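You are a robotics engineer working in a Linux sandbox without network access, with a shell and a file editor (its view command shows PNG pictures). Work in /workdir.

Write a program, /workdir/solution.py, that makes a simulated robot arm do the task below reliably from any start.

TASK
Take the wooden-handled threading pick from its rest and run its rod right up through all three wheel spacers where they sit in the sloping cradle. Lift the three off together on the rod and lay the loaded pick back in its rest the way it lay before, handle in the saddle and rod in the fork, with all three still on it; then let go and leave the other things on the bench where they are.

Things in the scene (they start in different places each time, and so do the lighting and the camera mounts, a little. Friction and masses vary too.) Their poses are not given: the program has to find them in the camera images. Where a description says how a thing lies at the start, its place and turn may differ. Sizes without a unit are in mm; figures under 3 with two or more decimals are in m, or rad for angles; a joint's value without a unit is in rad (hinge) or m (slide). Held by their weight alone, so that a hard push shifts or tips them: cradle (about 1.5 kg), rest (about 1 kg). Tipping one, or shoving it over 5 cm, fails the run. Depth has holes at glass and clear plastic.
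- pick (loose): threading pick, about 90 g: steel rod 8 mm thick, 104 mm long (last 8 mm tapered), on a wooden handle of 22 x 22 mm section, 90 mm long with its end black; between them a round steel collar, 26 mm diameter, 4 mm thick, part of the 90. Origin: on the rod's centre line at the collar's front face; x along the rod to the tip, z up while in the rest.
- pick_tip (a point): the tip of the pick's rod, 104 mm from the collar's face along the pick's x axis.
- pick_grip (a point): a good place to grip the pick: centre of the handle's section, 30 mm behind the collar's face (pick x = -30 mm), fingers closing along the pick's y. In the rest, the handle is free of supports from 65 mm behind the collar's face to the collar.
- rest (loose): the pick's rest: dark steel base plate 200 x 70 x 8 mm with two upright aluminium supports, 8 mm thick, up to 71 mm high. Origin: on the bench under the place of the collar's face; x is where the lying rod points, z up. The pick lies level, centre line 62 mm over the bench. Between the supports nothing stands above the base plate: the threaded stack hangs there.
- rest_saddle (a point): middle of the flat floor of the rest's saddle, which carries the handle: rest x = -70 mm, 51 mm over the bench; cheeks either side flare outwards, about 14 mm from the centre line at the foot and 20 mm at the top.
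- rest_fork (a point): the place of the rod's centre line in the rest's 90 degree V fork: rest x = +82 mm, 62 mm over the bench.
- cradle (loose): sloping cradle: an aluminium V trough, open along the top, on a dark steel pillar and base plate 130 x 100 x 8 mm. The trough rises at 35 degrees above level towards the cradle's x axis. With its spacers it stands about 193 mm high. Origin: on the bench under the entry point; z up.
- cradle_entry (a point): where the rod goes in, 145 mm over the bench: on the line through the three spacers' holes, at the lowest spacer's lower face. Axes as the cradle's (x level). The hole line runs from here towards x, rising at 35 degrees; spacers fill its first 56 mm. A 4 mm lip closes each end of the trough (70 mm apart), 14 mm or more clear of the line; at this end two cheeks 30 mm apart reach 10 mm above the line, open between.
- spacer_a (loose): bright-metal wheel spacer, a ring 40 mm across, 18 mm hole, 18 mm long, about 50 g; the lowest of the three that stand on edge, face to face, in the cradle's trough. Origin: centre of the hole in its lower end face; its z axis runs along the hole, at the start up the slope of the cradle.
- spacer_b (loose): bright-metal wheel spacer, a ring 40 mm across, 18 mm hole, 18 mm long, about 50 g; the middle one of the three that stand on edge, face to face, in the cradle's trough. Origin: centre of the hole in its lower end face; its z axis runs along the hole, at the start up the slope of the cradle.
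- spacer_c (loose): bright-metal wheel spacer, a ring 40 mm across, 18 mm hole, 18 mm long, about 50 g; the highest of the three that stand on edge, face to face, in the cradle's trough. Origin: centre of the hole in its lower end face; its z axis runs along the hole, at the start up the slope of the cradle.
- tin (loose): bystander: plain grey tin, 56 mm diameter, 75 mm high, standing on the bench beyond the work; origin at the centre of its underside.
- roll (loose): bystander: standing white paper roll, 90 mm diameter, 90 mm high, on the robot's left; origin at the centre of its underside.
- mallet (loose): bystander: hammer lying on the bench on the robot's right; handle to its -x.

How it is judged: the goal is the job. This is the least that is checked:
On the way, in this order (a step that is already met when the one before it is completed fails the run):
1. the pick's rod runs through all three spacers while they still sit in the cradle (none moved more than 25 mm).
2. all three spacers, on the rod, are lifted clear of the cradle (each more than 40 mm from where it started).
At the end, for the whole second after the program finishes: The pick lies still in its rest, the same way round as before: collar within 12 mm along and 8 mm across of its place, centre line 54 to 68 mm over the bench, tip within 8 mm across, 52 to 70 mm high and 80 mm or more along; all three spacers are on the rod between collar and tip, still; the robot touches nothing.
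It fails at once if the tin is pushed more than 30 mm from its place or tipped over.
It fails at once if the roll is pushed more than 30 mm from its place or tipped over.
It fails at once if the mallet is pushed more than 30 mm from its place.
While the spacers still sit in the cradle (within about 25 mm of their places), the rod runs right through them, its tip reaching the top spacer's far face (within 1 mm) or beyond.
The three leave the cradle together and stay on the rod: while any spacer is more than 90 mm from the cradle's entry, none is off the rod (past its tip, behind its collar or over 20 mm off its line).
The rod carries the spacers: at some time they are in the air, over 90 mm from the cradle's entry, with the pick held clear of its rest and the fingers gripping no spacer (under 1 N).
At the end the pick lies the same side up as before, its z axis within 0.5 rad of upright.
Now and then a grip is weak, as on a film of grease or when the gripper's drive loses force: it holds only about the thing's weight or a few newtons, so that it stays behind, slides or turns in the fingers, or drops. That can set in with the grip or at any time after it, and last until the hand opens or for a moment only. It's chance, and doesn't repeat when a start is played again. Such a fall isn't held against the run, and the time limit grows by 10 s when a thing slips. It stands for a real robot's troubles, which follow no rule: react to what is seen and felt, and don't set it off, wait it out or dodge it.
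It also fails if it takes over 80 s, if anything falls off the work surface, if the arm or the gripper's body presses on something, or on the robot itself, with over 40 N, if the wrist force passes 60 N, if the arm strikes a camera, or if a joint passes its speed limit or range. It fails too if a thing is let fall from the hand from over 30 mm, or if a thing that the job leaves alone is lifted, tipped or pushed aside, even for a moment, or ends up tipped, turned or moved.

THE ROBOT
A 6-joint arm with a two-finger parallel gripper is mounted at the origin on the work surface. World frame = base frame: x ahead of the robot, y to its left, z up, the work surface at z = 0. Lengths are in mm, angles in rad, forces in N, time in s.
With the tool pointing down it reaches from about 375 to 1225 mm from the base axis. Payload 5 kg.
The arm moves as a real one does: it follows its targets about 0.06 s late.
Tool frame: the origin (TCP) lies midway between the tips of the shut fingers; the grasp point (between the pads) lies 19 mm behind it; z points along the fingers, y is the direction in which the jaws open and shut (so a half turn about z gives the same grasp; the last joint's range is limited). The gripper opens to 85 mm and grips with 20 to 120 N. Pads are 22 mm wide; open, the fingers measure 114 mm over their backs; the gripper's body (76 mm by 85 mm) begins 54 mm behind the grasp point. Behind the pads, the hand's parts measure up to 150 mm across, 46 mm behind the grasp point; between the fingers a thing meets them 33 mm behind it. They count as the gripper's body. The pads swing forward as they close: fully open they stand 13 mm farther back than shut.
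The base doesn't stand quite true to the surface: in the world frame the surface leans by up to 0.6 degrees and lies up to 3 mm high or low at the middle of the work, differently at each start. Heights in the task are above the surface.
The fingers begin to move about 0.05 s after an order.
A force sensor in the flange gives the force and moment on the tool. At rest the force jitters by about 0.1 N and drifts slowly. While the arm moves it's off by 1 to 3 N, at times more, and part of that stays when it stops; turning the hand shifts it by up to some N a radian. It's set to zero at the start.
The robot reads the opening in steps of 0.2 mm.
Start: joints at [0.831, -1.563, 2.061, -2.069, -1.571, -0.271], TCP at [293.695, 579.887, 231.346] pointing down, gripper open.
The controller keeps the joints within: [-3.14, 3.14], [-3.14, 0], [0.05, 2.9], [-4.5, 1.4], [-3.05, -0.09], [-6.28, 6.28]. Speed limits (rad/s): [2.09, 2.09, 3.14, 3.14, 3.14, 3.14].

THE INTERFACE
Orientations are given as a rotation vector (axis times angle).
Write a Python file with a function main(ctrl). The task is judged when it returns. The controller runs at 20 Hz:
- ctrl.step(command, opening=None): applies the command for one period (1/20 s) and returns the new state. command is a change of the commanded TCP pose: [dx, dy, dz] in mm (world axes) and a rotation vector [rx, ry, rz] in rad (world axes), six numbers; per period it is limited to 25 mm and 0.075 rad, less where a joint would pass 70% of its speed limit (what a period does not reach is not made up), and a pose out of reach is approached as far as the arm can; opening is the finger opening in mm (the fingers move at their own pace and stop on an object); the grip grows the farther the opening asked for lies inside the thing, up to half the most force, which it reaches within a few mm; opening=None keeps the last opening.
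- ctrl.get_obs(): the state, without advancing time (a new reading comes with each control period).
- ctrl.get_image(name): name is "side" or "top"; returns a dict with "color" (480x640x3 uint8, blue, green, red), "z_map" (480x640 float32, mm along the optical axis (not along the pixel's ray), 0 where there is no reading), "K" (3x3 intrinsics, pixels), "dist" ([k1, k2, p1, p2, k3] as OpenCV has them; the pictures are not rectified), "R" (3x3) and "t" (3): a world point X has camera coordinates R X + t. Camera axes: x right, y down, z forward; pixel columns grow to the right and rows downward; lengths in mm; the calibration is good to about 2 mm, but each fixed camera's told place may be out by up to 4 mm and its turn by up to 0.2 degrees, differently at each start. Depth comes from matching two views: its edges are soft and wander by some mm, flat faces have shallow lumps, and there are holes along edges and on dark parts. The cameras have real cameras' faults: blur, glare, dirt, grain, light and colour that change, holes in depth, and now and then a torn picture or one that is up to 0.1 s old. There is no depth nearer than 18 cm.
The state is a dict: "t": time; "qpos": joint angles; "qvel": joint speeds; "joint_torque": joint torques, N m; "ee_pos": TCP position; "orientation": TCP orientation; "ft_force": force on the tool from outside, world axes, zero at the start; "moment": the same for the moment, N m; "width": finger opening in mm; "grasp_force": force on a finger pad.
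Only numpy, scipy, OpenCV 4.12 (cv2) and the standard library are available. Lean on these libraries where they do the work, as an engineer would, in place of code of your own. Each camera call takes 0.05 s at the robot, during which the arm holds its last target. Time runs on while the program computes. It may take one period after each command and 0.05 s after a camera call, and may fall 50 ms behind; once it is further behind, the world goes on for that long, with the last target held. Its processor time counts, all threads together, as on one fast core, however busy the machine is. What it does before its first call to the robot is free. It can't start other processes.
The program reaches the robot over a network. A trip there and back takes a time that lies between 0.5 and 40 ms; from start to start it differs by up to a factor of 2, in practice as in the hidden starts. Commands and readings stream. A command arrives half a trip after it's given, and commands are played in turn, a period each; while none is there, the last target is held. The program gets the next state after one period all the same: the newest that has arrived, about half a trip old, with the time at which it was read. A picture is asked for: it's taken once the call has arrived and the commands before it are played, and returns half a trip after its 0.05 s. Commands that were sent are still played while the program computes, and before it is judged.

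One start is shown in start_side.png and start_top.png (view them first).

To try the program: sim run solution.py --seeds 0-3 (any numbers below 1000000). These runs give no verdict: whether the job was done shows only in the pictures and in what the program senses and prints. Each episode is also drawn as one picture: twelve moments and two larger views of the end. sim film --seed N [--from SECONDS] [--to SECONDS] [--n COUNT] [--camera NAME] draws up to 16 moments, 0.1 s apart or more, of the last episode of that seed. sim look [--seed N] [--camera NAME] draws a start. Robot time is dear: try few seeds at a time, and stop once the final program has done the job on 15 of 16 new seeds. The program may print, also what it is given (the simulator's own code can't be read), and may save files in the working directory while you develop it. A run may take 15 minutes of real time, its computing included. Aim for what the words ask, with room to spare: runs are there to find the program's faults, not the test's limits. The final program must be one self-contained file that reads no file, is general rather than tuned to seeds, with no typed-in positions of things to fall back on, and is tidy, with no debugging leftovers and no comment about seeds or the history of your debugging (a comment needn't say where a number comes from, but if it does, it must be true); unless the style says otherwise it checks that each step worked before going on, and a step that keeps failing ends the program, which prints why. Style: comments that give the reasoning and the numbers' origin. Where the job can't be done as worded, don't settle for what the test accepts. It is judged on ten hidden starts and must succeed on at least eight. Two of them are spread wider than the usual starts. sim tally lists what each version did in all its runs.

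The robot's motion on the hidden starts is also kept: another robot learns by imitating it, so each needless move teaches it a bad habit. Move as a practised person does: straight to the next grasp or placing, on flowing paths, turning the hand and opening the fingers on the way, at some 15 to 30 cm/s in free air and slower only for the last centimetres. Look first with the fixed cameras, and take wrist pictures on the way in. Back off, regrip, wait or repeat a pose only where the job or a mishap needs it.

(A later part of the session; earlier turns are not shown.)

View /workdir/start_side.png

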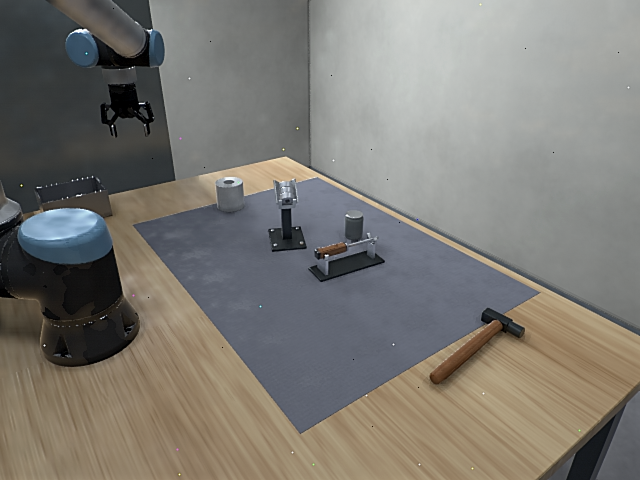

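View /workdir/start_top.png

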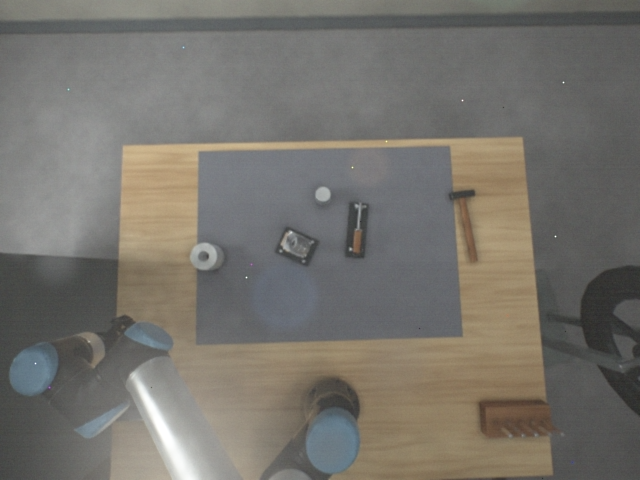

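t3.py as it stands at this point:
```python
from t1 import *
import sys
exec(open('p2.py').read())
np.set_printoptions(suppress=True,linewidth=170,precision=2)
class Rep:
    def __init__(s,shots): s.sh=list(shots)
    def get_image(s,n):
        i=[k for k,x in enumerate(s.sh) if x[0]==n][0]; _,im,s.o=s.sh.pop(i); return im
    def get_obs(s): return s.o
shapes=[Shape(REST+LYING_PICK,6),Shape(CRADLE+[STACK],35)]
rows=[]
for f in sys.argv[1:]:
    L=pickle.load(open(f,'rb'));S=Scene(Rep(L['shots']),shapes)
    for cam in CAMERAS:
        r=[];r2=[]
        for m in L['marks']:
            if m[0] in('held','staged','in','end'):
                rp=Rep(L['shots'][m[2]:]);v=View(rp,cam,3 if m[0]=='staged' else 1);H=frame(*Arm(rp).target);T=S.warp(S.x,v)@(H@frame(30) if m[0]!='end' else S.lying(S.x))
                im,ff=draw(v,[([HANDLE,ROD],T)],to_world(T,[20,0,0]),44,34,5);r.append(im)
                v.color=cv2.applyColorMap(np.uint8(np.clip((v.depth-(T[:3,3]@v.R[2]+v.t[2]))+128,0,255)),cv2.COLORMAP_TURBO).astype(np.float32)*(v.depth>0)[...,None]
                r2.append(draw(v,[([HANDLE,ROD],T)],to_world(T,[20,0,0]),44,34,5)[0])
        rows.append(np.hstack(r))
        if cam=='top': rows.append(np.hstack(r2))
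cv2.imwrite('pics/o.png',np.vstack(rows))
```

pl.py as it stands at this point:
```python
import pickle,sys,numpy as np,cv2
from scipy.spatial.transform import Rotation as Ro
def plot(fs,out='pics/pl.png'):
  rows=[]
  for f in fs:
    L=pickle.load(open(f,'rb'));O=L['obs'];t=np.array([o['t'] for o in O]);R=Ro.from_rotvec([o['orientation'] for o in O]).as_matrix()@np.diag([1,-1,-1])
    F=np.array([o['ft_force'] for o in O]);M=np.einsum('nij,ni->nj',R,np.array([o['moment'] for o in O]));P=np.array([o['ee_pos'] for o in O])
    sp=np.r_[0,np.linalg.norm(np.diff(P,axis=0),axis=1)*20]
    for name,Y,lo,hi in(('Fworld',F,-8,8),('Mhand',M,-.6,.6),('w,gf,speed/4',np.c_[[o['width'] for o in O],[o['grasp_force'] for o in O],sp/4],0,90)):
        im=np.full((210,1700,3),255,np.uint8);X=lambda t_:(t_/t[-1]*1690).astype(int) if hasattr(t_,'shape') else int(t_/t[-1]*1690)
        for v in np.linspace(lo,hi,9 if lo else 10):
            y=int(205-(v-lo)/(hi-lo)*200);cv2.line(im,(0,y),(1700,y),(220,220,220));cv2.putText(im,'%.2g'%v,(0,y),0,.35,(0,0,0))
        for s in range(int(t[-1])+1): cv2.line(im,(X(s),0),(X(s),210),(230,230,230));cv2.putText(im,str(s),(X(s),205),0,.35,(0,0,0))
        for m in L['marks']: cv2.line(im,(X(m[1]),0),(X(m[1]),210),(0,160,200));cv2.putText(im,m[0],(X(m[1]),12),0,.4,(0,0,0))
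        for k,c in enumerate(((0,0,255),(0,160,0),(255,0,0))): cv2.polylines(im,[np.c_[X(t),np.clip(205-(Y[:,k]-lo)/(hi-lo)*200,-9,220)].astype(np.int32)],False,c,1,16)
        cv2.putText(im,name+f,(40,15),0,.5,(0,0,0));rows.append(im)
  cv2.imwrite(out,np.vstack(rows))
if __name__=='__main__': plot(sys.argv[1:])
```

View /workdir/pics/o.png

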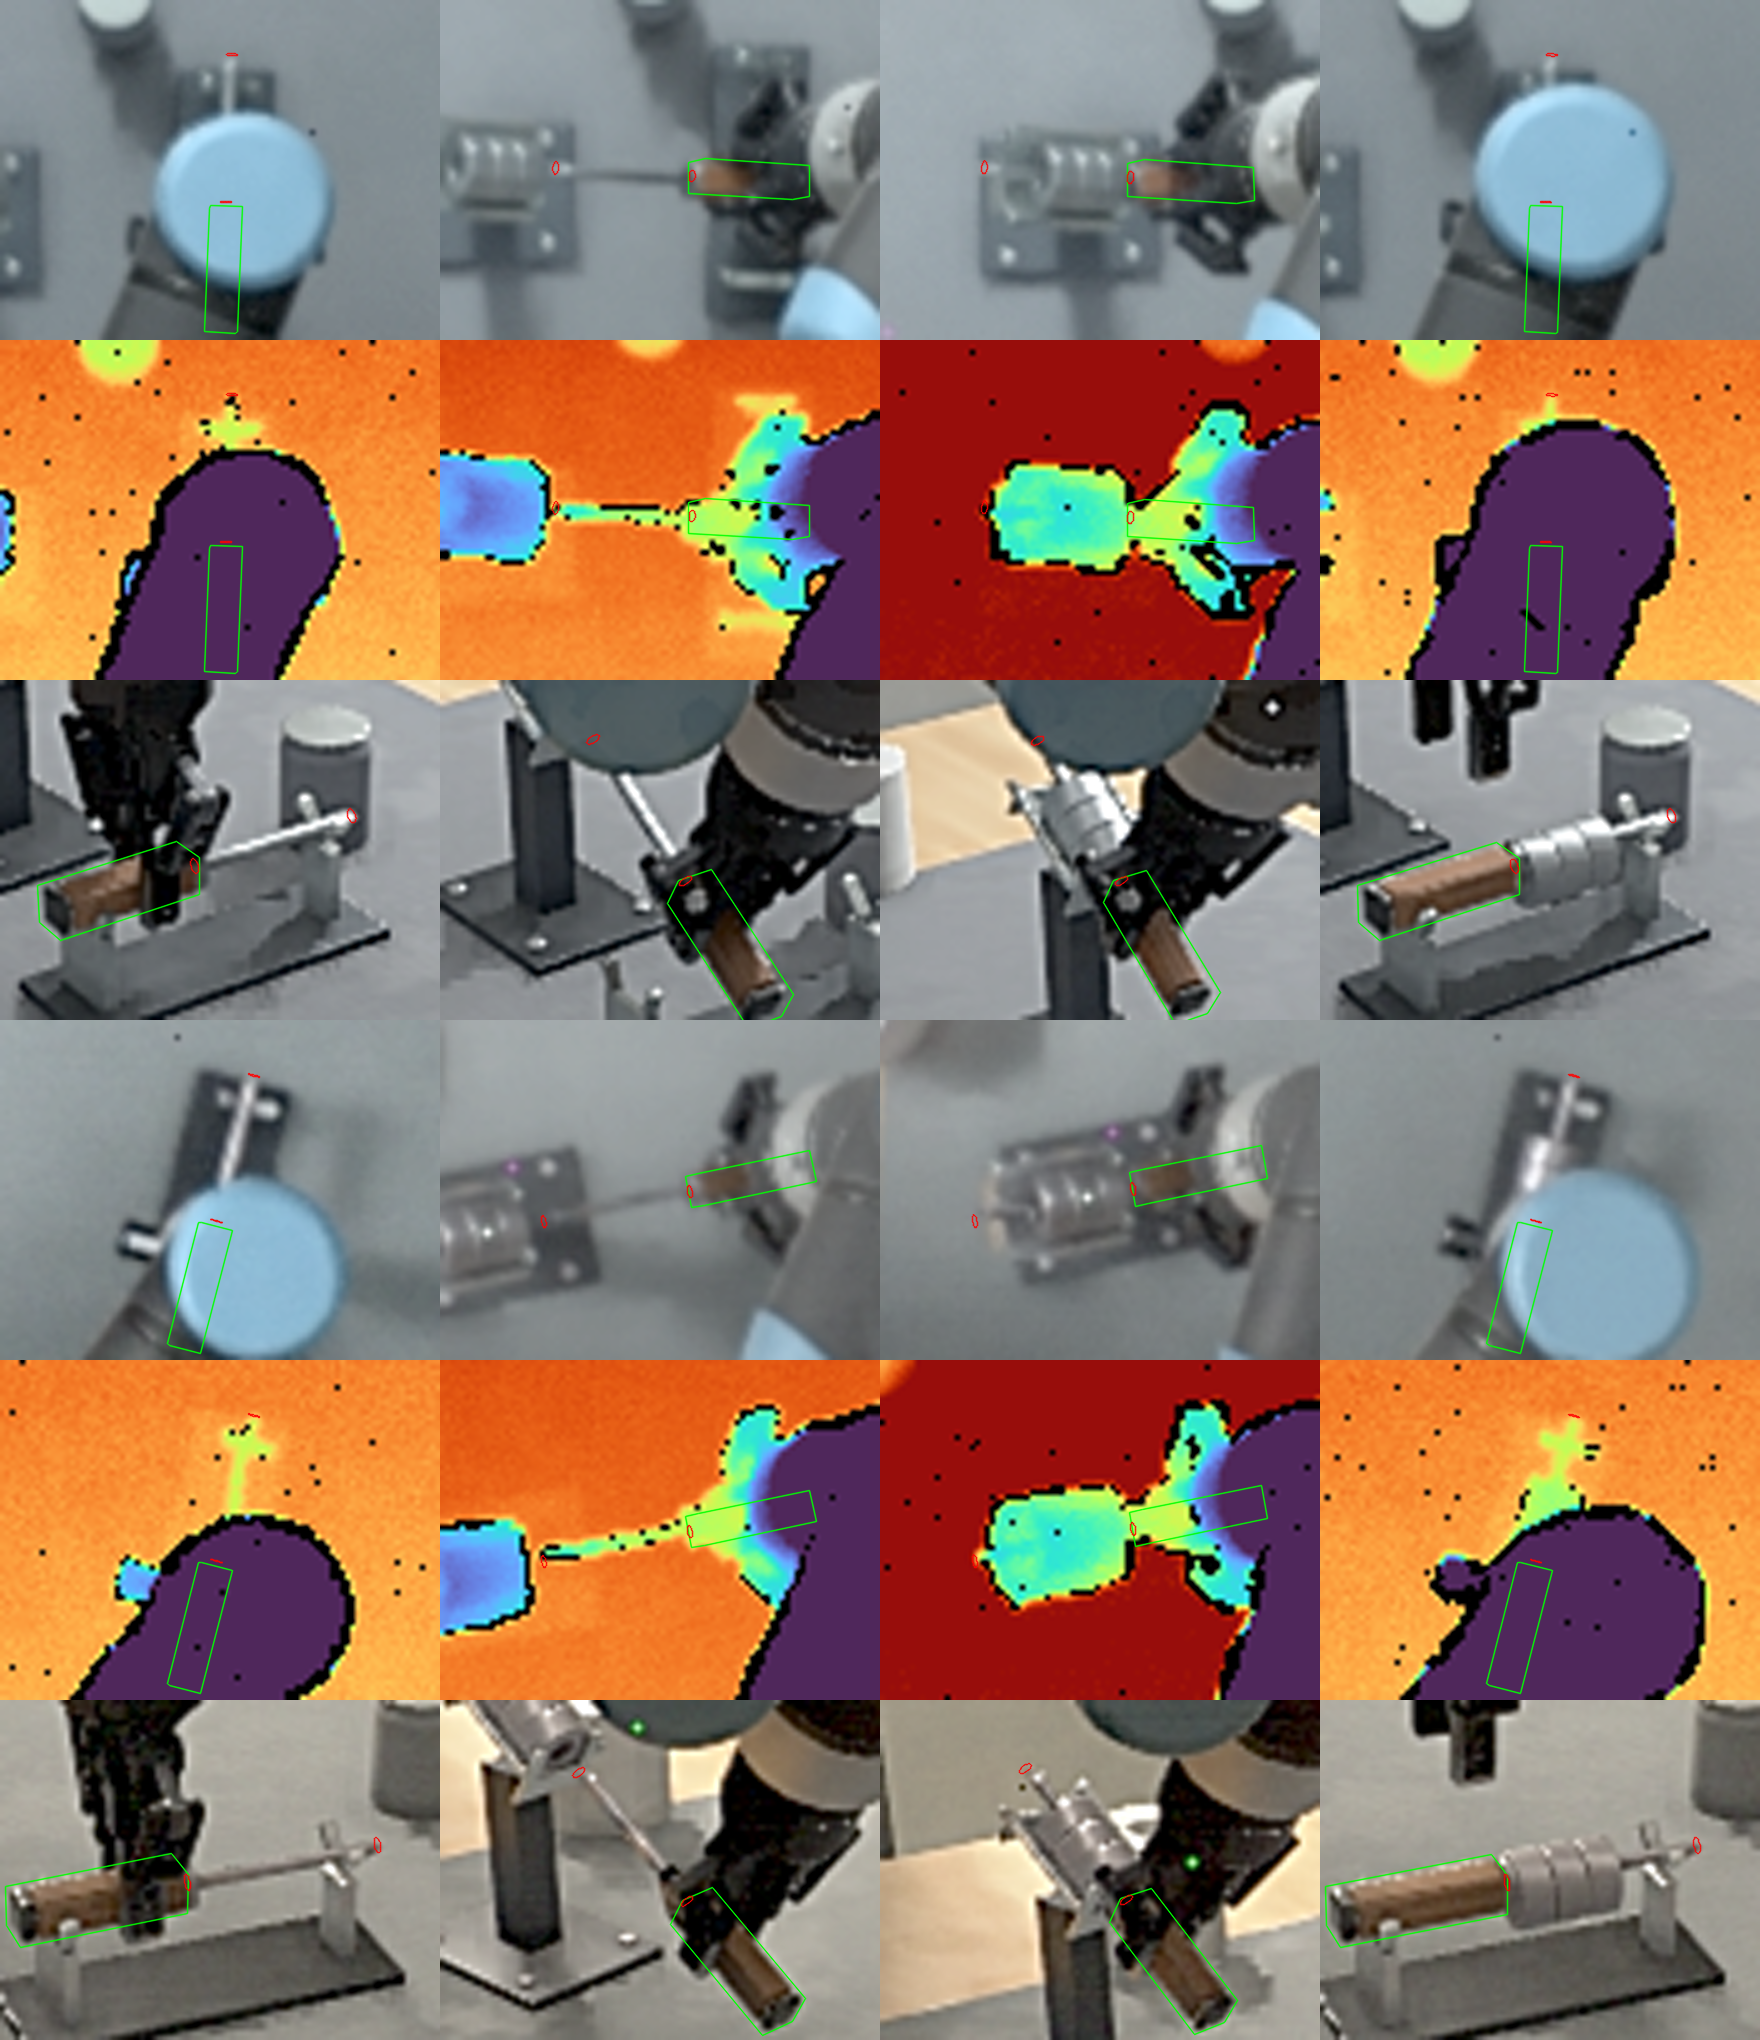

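```bash
cd /workdir; cat > t4.py <<'E'
import sys; sys.argv=sys.argv[:1]
exec(open('t3.py').read().split('rows=[]')[0])
def rod(v,T,xs):
    out=[]
    for x in xs:
        p=to_world(T,[[x+d,0,0] for d in(-3,0,3)]);uv=np.round(v.project(p)).astype(int);z=p@v.R[2]+v.t[2];r=[]
        for (u,w),zz in zip(uv,z):
            d=v.depth[w-1:w+2,u-1:u+2];d=d[d>0];r.append(zz-d.min() if len(d) else np.nan)
        out.append(np.median(r))
    return np.array(out).round(1)
xs=np.arange(10,100,10)
for k in range(6):
    S=Scene(Fake(k),shapes);v=S.views[0];print(k,rod(v,S.warp(S.x,v)@S.lying(S.x),xs),'handle',rod(v,S.warp(S.x,v)@S.lying(S.x),[-50,-40,-30,-20]),S.x[6]*1200)
for f in('data/r11572.pkl','data/r3729.pkl'):
    L=pickle.load(open(f,'rb'));S=Scene(Rep(L['shots']),shapes);m=[m for m in L['marks'] if m[0]=='staged'][0]
    for cam in CAMERAS:
      for n in(1,3):
        rp=Rep(L['shots'][m[2]:]);v=View(rp,cam,n);H=frame(*Arm(rp).target);T=S.warp(S.x,v)@H@frame(30);print(cam,n,rod(v,T,xs),rod(v,T,[-10,-16,-22]))
        rows=sight_edges(v,T,bar(8,90,4),(0,),1.5);P=to_world(T,rows[:,:3]);print('   ridge',rows[:,0],-((P-v.centre)*rows[:,3:6]).sum(1),1/rows[:,6])
    O=L['obs'];print(np.array([[o['t'],o['width'],o['grasp_force']] for o in O if 4.8<o['t']<5.7]).T)
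E
python3 t4.py
```

```text
0 [ 2.6 -3.5  3.2  3.9  3.4  3.4 -3.4  4.   1.2] handle [17.5 15.6 17.6 16.1] 3.0524383715757475
1 [ 4.1  4.6 -3.1 -5.6 -6.7 -5.3 -0.4  4.9 -5.6] handle [13.3 14.2 13.4 10.9] -0.30208725117213747
2 [-2.6 -1.2 -1.7 -3.4 -5.9 -5.5 -1.4  4.   3. ] handle [13.5 13.9 13.1 14. ] -0.3825344807459735
3 [-5.1 -4.8 -3.9 -4.3 -3.8 -7.3 -5.   1.9  1.2] handle [10.5 14.  12.4 10.9] -0.956362243266576
4 [-2.3 -3.5 -3.6 -3.1 -4.9 -7.7 -8.1  0.4 -1.1] handle [11.8 11.4 12.9 13.8] -0.3140061193204092
5 [-6.  -3.6 -5.8 -7.3 -9.  -2.9 -2.2  0.8  1.5] handle [10.3 11.   9.9 10.2] -1.5391986467152516
top 1 [ -1.2  -3.3   2.9  -1.5 -15.4 -14.5 -12.8   1.9   3.2] [14.5 15.9 16.1]
   ridge [30.19 67.81] [-3.16 -3.36] [1.15 1.24]
top 3 [ -4.   -3.4  -2.2  -5.7 -17.2 -19.4 -12.7   0.4  -0.6] [14.4 15.9 16.1]
   ridge [30.18 67.82] [-3.15 -3.43] [1.14 1.24]
side 1 [109.4  95.8 -12.5 -22.4 -31.6   nan  25.3   nan 434.1] [74.5 52.7 50.2]
   ridge [49.] [2.93] [0.84]
side 3 [108.8  95.8  -9.1 -22.4   nan   nan  25.3   nan 431.3] [76.9 55.6 54.3]
   ridge [49.] [2.9] [0.84]
[[ 4.83  4.88  4.92  4.97  5.03  5.08  5.12  5.17  5.22  5.28  5.33  5.38  5.42  5.47]
 [48.06 48.06 48.06 46.62 39.6  32.22 24.66 21.24 21.24 21.24 21.24 21.24 21.24 21.24]
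 [ 0.    0.    0.    0.    0.    0.    0.05 58.42 58.47 58.47 58.47 58.47 58.47 58.47]]
top 1 [-10.3 -13.5  -3.9  -7.5 -10.1 -12.2  -3.   -7.6  -2.8] [12.2 11.3 11. ]
   ridge [24.13 49.   73.87] [1.45 1.57 0.33] [1.16 1.18 3.63]
top 3 [-10.4 -11.1  -6.  -16.7 -10.1 -12.2  -9.2  -7.6  -9.2] [10.2 11.3 12.7]
   ridge [24.13 49.   73.87] [1.47 1.43 3.82] [1.17 1.19 4.34]
side 1 [105.    nan   nan -33.4 -38.1 -32.  -35.6   nan   nan] [97.5 76.5 60.1]
   ridge [49.   74.29] [2.67 3.22] [0.89 0.91]
side 3 [107.8 100.7 -34.6 -33.4 -37.2 -32.  -32.1 -30.9 -33.9] [97.3 80.3 58.9]
   ridge [49.   74.29] [2.67 3.2 ] [0.89 0.91]
[[ 4.82  4.87  4.92  4.97  5.02  5.07  5.12  5.17  5.22  5.27  5.32  5.37  5.42  5.47  5.52  5.57  5.62]
 [48.06 48.06 48.06 48.06 48.06 48.06 45.54 38.52 30.96 23.4  21.06 21.06 21.06 21.06 21.06 21.06 21.06]
 [ 0.    0.    0.    0.    0.    0.    0.    0.    0.    0.01 58.4  58.42 58.42 58.42 58.42 58.42 58.42]]
```

```bash
cd /workdir; cat > t5.py <<'E'
import sys; sys.argv=sys.argv[:1]
exec(open('t3.py').read().split('rows=[]')[0])
def fk(q,p):
    d=[p[0],0,0,p[3],p[4],p[5]];a=[0,-p[1],-p[2],0,0,0];al=[np.pi/2,0,0,np.pi/2,-np.pi/2,0];T=frame(yaw=np.pi)
    for i in range(6): T=T@frame(yaw=q[i])@frame(a[i],0,d[i],roll=al[i])
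    return T
O=sum([pickle.load(open(f,'rb'))['obs'][::6] for f in('data/r11572.pkl','data/r3729.pkl','data/r21199.pkl')],[])
r=least_squares(lambda p:np.concatenate([fk(o['qpos'],p)[:3,3]-o['ee_pos'] for o in O]),[180,612,571,174,120,270]);print(r.x,abs(r.fun).max())
print(fk(O[0]['qpos'],r.x)[:3,:3].T@Rotation.from_rotvec(O[0]['orientation']).as_matrix())
print(np.array([o['qpos'] for o in O]).min(0),np.array([o['qpos'] for o in O]).max(0))
rows=[]
for f in('data/r11572.pkl','data/r3729.pkl','data/r21199.pkl'):
    L=pickle.load(open(f,'rb'));S=Scene(Rep(L['shots']),shapes)
    for cam in CAMERAS:
        rr=[]
        for m in [('start',0,0)]+L['marks']:
            if m[0] in('start','held','staged','in'):
                rp=Rep(L['shots'][m[2]:]);v=View(rp,cam,1);T=S.warp(S.x,v)@frame(*Arm(rp).target)
                if cam=='top':
                    P=v.cloud() if m[0]!='start' else None
                    if P is not None:
                        Q=to_local(T,P);Q=Q[(np.hypot(Q[:,0],Q[:,1])<25)&(Q[:,2]>250)];print(m[0],np.median(Q[:,2]) if len(Q) else 0)
                B=frame(pitch=np.pi/2)
                rr.append(draw(v,[([bar(290,310,43,B),bar(135,160,44,B)],T)],to_world(T,[0,0,290 if cam=='top' else 200]),44,34 if cam=='top' else 60,4)[0])
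        rows.append(np.hstack(rr))
cv2.imwrite('pics/o.png',np.vstack(rows))
E
python3 t5.py
```

View /workdir/pics/o.png

```text
[181.   613.   571.   174.   120.   289.95] 3.907985046680551e-13
[[ 0.  1. -0.]
 [-1.  0. -0.]
 [-0.  0.  1.]]
[-1.37 -2.08  2.03 -2.73 -1.57 -2.35] [ 0.83 -1.38  2.67 -1.72 -1.03  0.31]
held 322.7194967848237
staged 322.28887891641784
in 322.183728300897
held 324.71319150846614
staged 324.8326126588264
in 324.8364942698482
held 325.37851193897654
staged 323.71043774272545
in 323.0133370643434
```

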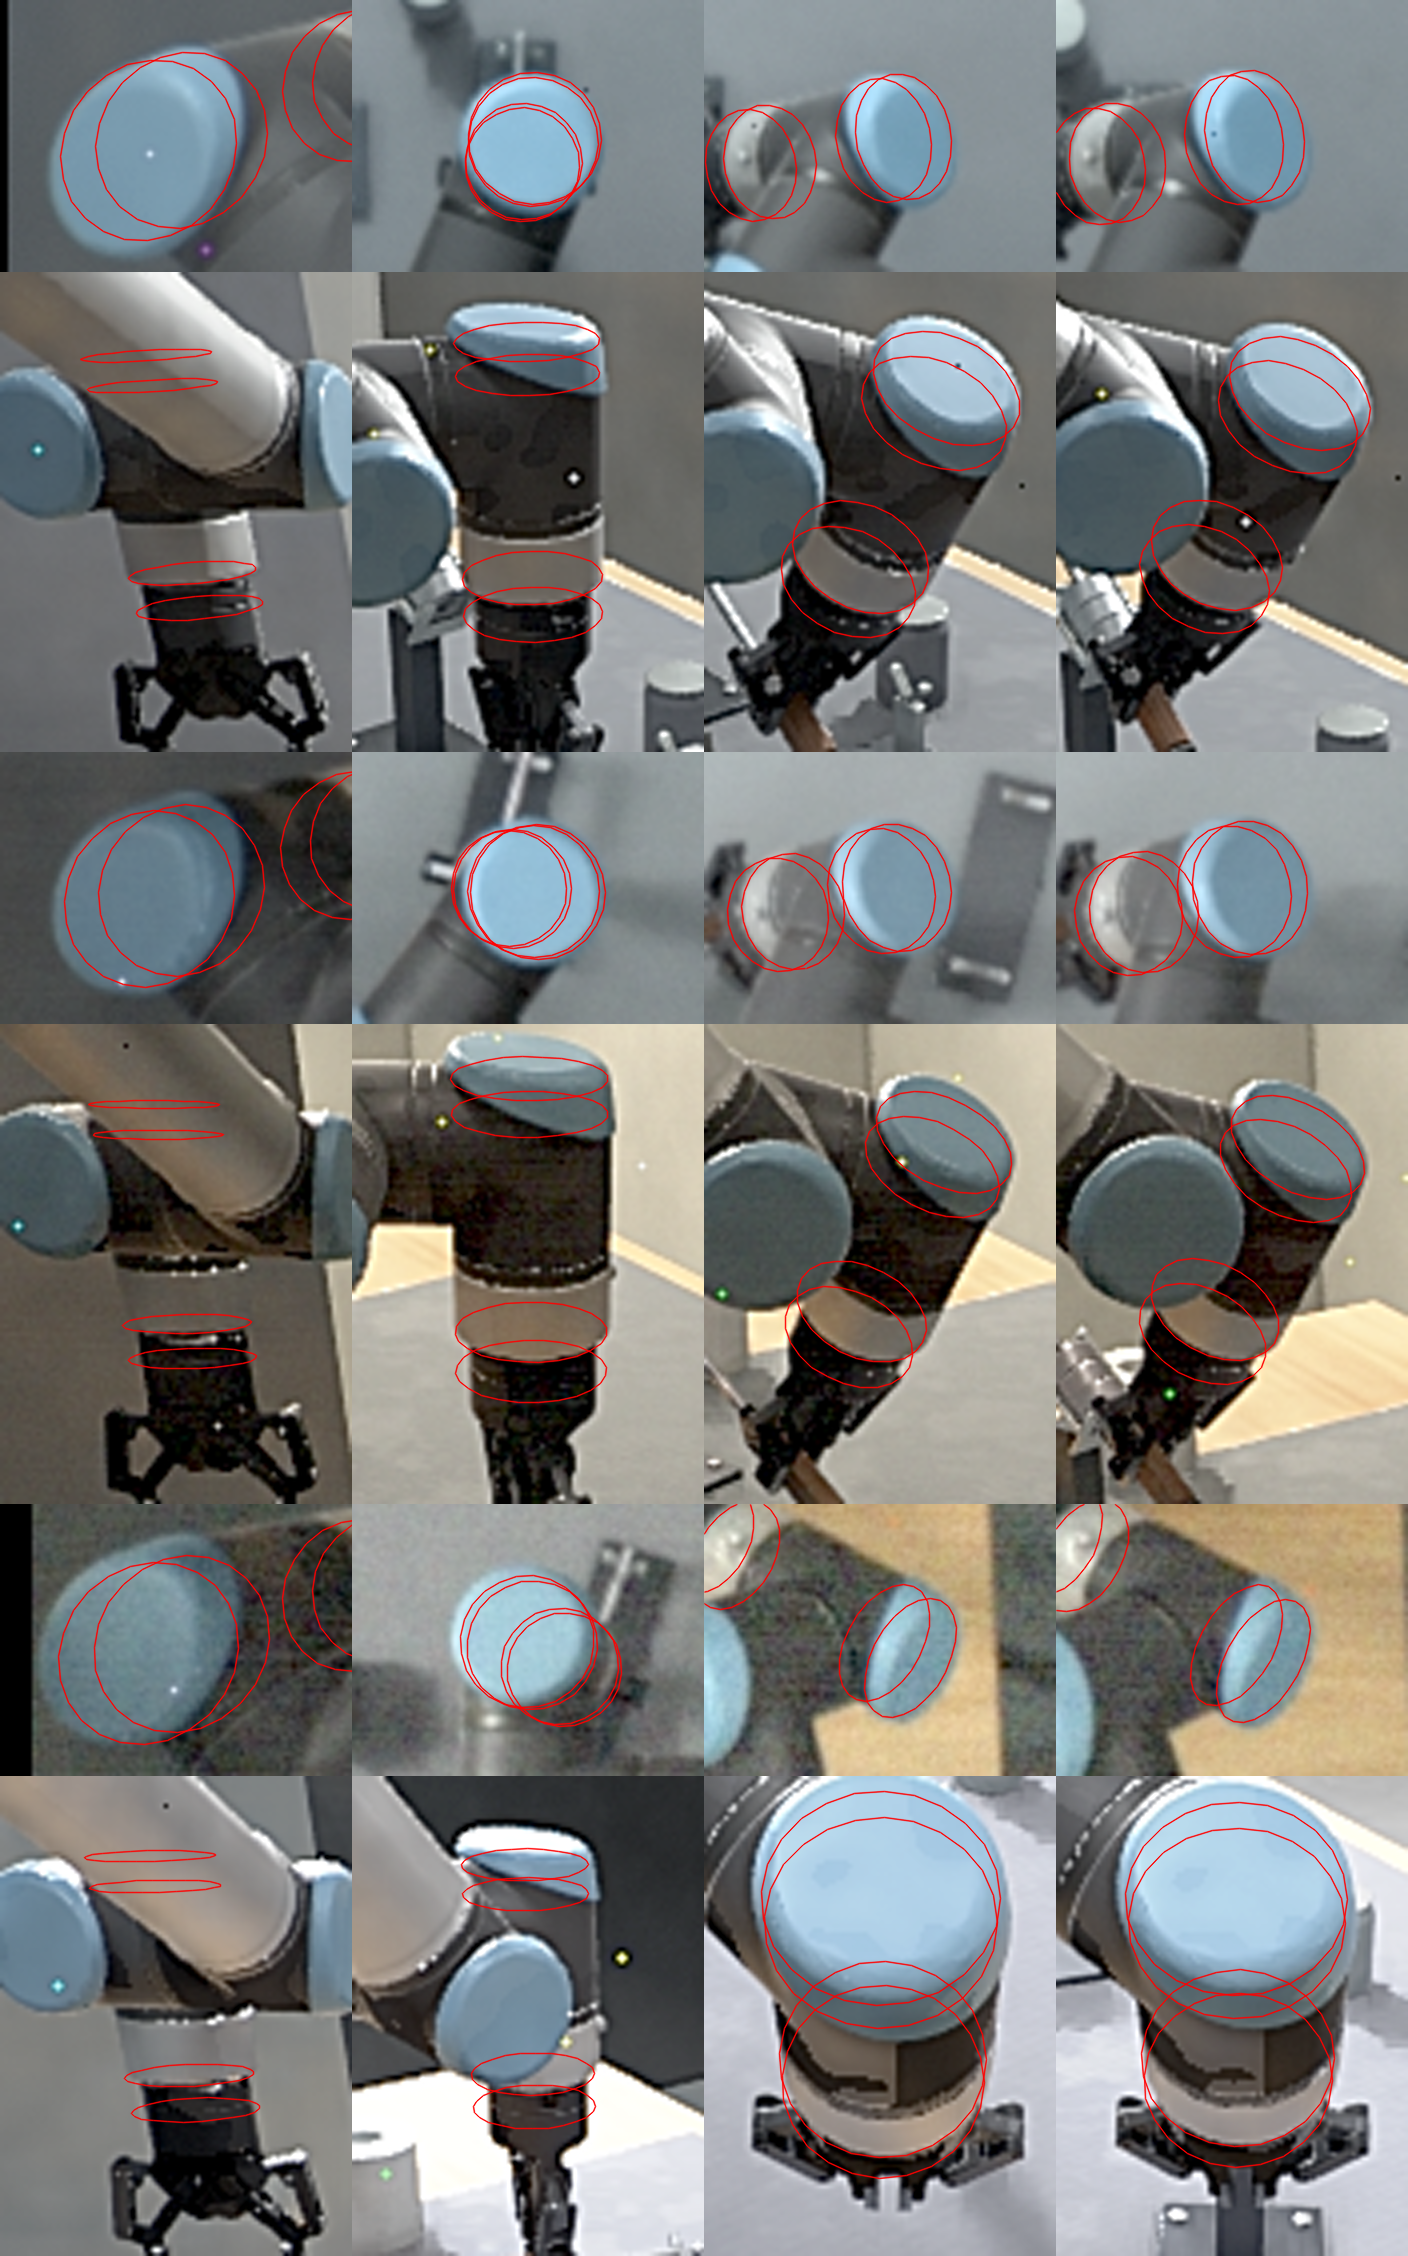

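```bash
cd /workdir; cat > t6.py <<'E'
import sys; sys.argv=sys.argv[:1]
exec(open('t3.py').read().split('rows=[]')[0])
prof={};rim={}
for f in('data/r11572.pkl','data/r3729.pkl','data/r21199.pkl'):
    L=pickle.load(open(f,'rb'));S=Scene(Rep(L['shots']),shapes);O=L['obs'];mk={m[0]:m[1] for m in L['marks']}
    t=np.array([o['t'] for o in O]);R=Rotation.from_rotvec([o['orientation'] for o in O]).as_matrix()@np.diag([1,-1,-1]);M=np.einsum('nij,ni->nj',R,np.array([o['moment'] for o in O]))
    s=(t>mk['held']+.6)&(t<mk['in']);c=np.polyfit(R[s,2,0],M[s,1],1);res=M[:,1]-np.polyval(c,R[:,2,0]);print(f,c,res[s].std())
    print(res[(t>mk['staged'])&(t<mk['in']+1.6)])
    cmd=np.cumsum([o['cmd'][:3] for o in O],0)+L['shots'][0][2]['ee_pos'];e=np.array([o['ee_pos'] for o in O])-cmd
    print('err',e[(t>mk['staged']-.3)&(t<mk['staged']+.6)].T)
    for cam in CAMERAS:
        for m in [('start',0,0)]+L['marks']:
            if m[0] in('start','held','staged','in'):
                rp=Rep(L['shots'][m[2]:]);v=View(rp,cam,1);T=S.warp(S.x,v)@frame(*Arm(rp).target);eye=to_local(T,v.centre)
                if cam=='top' and m[0] in('start','held'):continue
                a=np.arctan2(eye[1],eye[0]);out=[]
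                for z in range(100,240,15):
                    rr=[]
                    for sg in(-1,1):
                        b=a+sg*np.arccos(44/np.hypot(*eye[:2]));r=np.arange(30,56,.25)
                        P=to_world(T,np.array([[[q*np.cos(b),q*np.sin(b),z+d] for q in r] for d in range(-5,6,2)]));g=np.linalg.norm(np.gradient(v.sample(v.color,P).mean(0),axis=0),axis=1)
                        rr.append(r[g.argmax()] if v.sees(P[:,56]).all() and g.max()>1 else np.nan)
                    out.append(rr)
                out=np.array(out);zz=np.arange(145,175,.25);zs=[]
                for b in a+np.array([-.6,0,.6]):
                    P=to_world(T,np.array([[[45*np.cos(b+d),45*np.sin(b+d),z] for z in zz] for d in np.linspace(-.25,.25,8)]));g=np.gradient(v.sample(v.color,P).mean((0,2)));zs.append(zz[g.argmax()])
                print(cam,m[0].ljust(6),'r',out.mean(1).round(1),'off',(np.diff(out)[:,0]/2).round(1),zs)
for k in range(6):
    S=Scene(Fake(k),shapes)
    for v in S.views:
        W=S.warp(S.x,v);lc=lambda c:np.log((c[...,2]+12)/(c[...,0]+12))
        G=np.array([[x,y,0] for x in range(350,800,30) for y in range(-350,350,30)],float);mat=lc(v.sample(v.color,G))
        h=lc(v.sample(v.color,to_world(W@S.lying(S.x),[[x,0,z] for x in range(-60,-10,5) for z in(-3,3)])))
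        print(k,v.camera,np.percentile(mat-np.median(mat),[1,99]),np.percentile(h-np.median(mat),[5,50,95]))
E
python3 t6.py 2>&1
```

```text
data/r11572.pkl [2.33 0.06] 0.018730040525536912
[-0.    0.01 -0.01 -0.    0.08  0.06  0.02  0.01  0.   -0.   -0.    0.   -0.   -0.   -0.01  0.01  0.   -0.02 -0.   -0.02  0.01  0.    0.    0.    0.02  0.   -0.    0.02
  0.   -0.    0.    0.01  0.   -0.01  0.    0.01  0.    0.02 -0.   -0.01  0.    0.01  0.    0.02 -0.    0.01  0.    0.    0.    0.02  0.    0.01 -0.01 -0.01 -0.03 -0.07
 -0.06  0.   -0.01  0.    0.01  0.01  0.1   0.15  0.13  0.15  0.16  0.16  0.16  0.15 -0.17  0.29  0.28  0.28  0.26  0.26  0.26  0.28  0.28  0.28  0.29  0.28  0.29  0.29
  0.27  0.26]
err [[ 0.08 -0.06 -0.14 -0.17 -0.19 -0.21 -0.17 -0.05]
 [-2.5  -1.75 -1.33 -0.75 -0.15  0.09  0.1   0.02]
 [ 7.04  4.85  3.68  2.12  0.51 -0.13 -0.2  -0.05]]
top staged r [37. nan nan nan nan nan nan nan nan nan] off [1.8 nan nan nan nan nan nan nan nan nan] [np.float64(163.25), np.float64(160.25), np.float64(157.5)]
top in     r [36.6 38.2  nan  nan  nan  nan  nan  nan  nan  nan] off [2.6 2.  nan nan nan nan nan nan nan nan] [np.float64(164.5), np.float64(161.5), np.float64(158.75)]
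side start  r [35.8 35.9 36.  36.4 44.1 44.9  nan  nan  nan  nan] off [-1.5 -0.4 -0.8 -0.1  0.9  0.9  nan  nan  nan  nan] [np.float64(159.75), np.float64(159.5), np.float64(160.0)]
side held   r [36.6 36.6 37.2 36.8 43.9 45.   nan  nan  nan  nan] off [-6.1 -0.9 -0.5 -0.5 -0.1  0.2  nan  nan  nan  nan] [np.float64(160.5), np.float64(160.75), np.float64(160.25)]
side staged r [38.2  nan  nan  nan  nan  nan  nan  nan  nan  nan] off [ 3. nan nan nan nan nan nan nan nan nan] [np.float64(160.75), np.float64(160.25), np.float64(160.0)]
side in     r [38.6  nan  nan  nan  nan  nan  nan  nan  nan  nan] off [3.6 nan nan nan nan nan nan nan nan nan] [np.float64(161.25), np.float64(160.5), np.float64(160.5)]
data/r3729.pkl [2.32 0.03] 0.02874318735592586
[-0.   -0.01  0.    0.08  0.11  0.06  0.01  0.    0.   -0.01  0.01 -0.01  0.01  0.   -0.    0.    0.01 -0.01 -0.01  0.    0.   -0.01 -0.   -0.01 -0.01  0.01  0.01  0.
  0.   -0.01  0.01 -0.   -0.02  0.01  0.01  0.    0.   -0.    0.01 -0.   -0.01  0.    0.03  0.01  0.01  0.    0.01 -0.    0.    0.01  0.01  0.    0.   -0.   -0.08 -0.11
 -0.04 -0.02  0.02  0.   -0.01 -0.    0.11  0.14  0.15  0.14  0.15  0.14  0.15  0.13  1.53  0.26  0.22  0.21  0.22  0.21  0.23  0.27  0.27  0.32  0.31  0.32  0.29  0.3
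  0.3   0.28]
err [[ 0.77  0.42  0.18  0.03 -0.14 -0.22 -0.16 -0.05 -0.06]
 [-3.02 -1.84 -1.24 -0.67 -0.14  0.05  0.05 -0.01 -0.  ]
 [ 5.53  4.05  3.17  1.81  0.39 -0.13 -0.16 -0.06 -0.05]]
top staged r [nan nan nan nan nan nan nan nan nan nan] off [nan nan nan nan nan nan nan nan nan nan] [np.float64(160.5), np.float64(164.0), np.float64(162.5)]
top in     r [32.4  nan  nan  nan  nan  nan  nan  nan  nan  nan] off [-0.6  nan  nan  nan  nan  nan  nan  nan  nan  nan] [np.float64(159.25), np.float64(164.25), np.float64(162.75)]
side start  r [37.6 37.1 36.9 33.1  nan  nan  nan  nan  nan  nan] off [ 1.9  1.9  1.9 -1.9  nan  nan  nan  nan  nan  nan] [np.float64(159.75), np.float64(152.25), np.float64(152.25)]
side held   r [31.2 36.8 36.8 36.8 43.  44.8 44.8 44.4 44.5  nan] off [1.  1.2 1.  1.2 0.8 0.8 0.8 0.9 0.5 nan] [np.float64(163.0), np.float64(161.25), np.float64(161.75)]
side staged r [36.  38.2 36.6  nan  nan  nan  nan  nan  nan  nan] off [3.2 3.2 1.1 nan nan nan nan nan nan nan] [np.float64(164.25), np.float64(163.25), np.float64(162.25)]
side in     r [35.5 39.2  nan  nan  nan  nan  nan  nan  nan  nan] off [4.8 4.  nan nan nan nan nan nan nan nan] [np.float64(164.0), np.float64(163.0), np.float64(161.75)]
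data/r21199.pkl [ 2.16 -0.03] 0.03592483728415577
[-0.02 -0.01 -0.02  0.04  0.07  0.05 -0.   -0.02  0.   -0.01 -0.01 -0.02 -0.02 -0.01 -0.02 -0.03 -0.03 -0.02 -0.01 -0.01 -0.01 -0.   -0.01 -0.01 -0.02 -0.   -0.01 -0.01
 -0.   -0.01 -0.   -0.04 -0.02 -0.02 -0.03 -0.03 -0.01 -0.02 -0.01 -0.02  0.   -0.02 -0.02 -0.01 -0.03 -0.02 -0.    0.01 -0.01 -0.   -0.03 -0.02 -0.02 -0.03 -0.09 -0.11
 -0.07 -0.05 -0.02 -0.   -0.01 -0.02 -0.01 -0.03 -0.   -0.03 -0.01 -0.01  0.02  0.04  0.04  0.03  0.03  0.05  0.06  0.08  0.05  0.98  0.74  0.35  0.34  0.25  0.25  0.26
  0.29 -0.02]
err [[-0.51 -0.6  -0.41 -0.15 -0.05 -0.01  0.01  0.02]
 [-0.22 -0.4  -0.33  0.03  0.17  0.11 -0.01 -0.01]
 [ 4.4   3.32  1.9   0.39 -0.11 -0.13  0.02  0.02]]
top staged r [36.6 35.8 36.6  nan  nan  nan  nan  nan  nan  nan] off [-4.4 -4.5 -3.1  nan  nan  nan  nan  nan  nan  nan] [np.float64(158.25), np.float64(160.5), np.float64(160.0)]
top in     r [36.6 34.8 32.5  nan  nan  nan  nan  nan  nan  nan] off [-4.4 -2.5  0.8  nan  nan  nan  nan  nan  nan  nan] [np.float64(157.25), np.float64(159.5), np.float64(160.5)]
side start  r [37.9 37.  36.8 36.8 33.9 44.4  nan  nan  nan  nan] off [2.1 2.5 2.5 2.8 0.1 2.6 nan nan nan nan] [np.float64(160.75), np.float64(161.5), np.float64(162.0)]
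side held   r [ nan 35.2 35.8 35.2  nan  nan  nan  nan  nan  nan] off [nan 2.8 2.5 3.  nan nan nan nan nan nan] [np.float64(171.5), np.float64(162.5), np.float64(163.5)]
side staged r [37.1 49.1  nan  nan  nan  nan 44.4  nan  nan  nan] off [ 2.1 -5.6  nan  nan  nan  nan  1.9  nan  nan  nan] [np.float64(169.5), np.float64(165.5), np.float64(161.25)]
side in     r [38.   nan  nan  nan  nan  nan 44.4  nan  nan  nan] off [3.5 nan nan nan nan nan 1.9 nan nan nan] [np.float64(168.5), np.float64(164.75), np.float64(161.75)]
0 0 [-0.02  0.14] [0.38 0.38 0.4 ]
0 1 [-0.07  0.07] [0.26 0.67 0.73]
1 0 [-0.05  0.05] [0.55 0.57 0.57]
1 1 [-0.15  0.48] [0.49 0.71 0.99]
2 0 [-0.07  0.18] [0.59 0.63 0.66]
2 1 [-0.2   0.44] [0.69 0.77 0.86]
3 0 [-0.03  0.08] [0.5  0.51 0.52]
3 1 [-0.04  0.48] [0.52 0.71 0.83]
4 0 [-0.01  0.13] [0.54 0.55 0.56]
4 1 [-0.08  0.6 ] [0.54 0.72 1.01]
5 0 [-0.02  0.14] [0.52 0.54 0.54]
5 1 [-0.09  0.11] [0.03 0.44 0.97]
```

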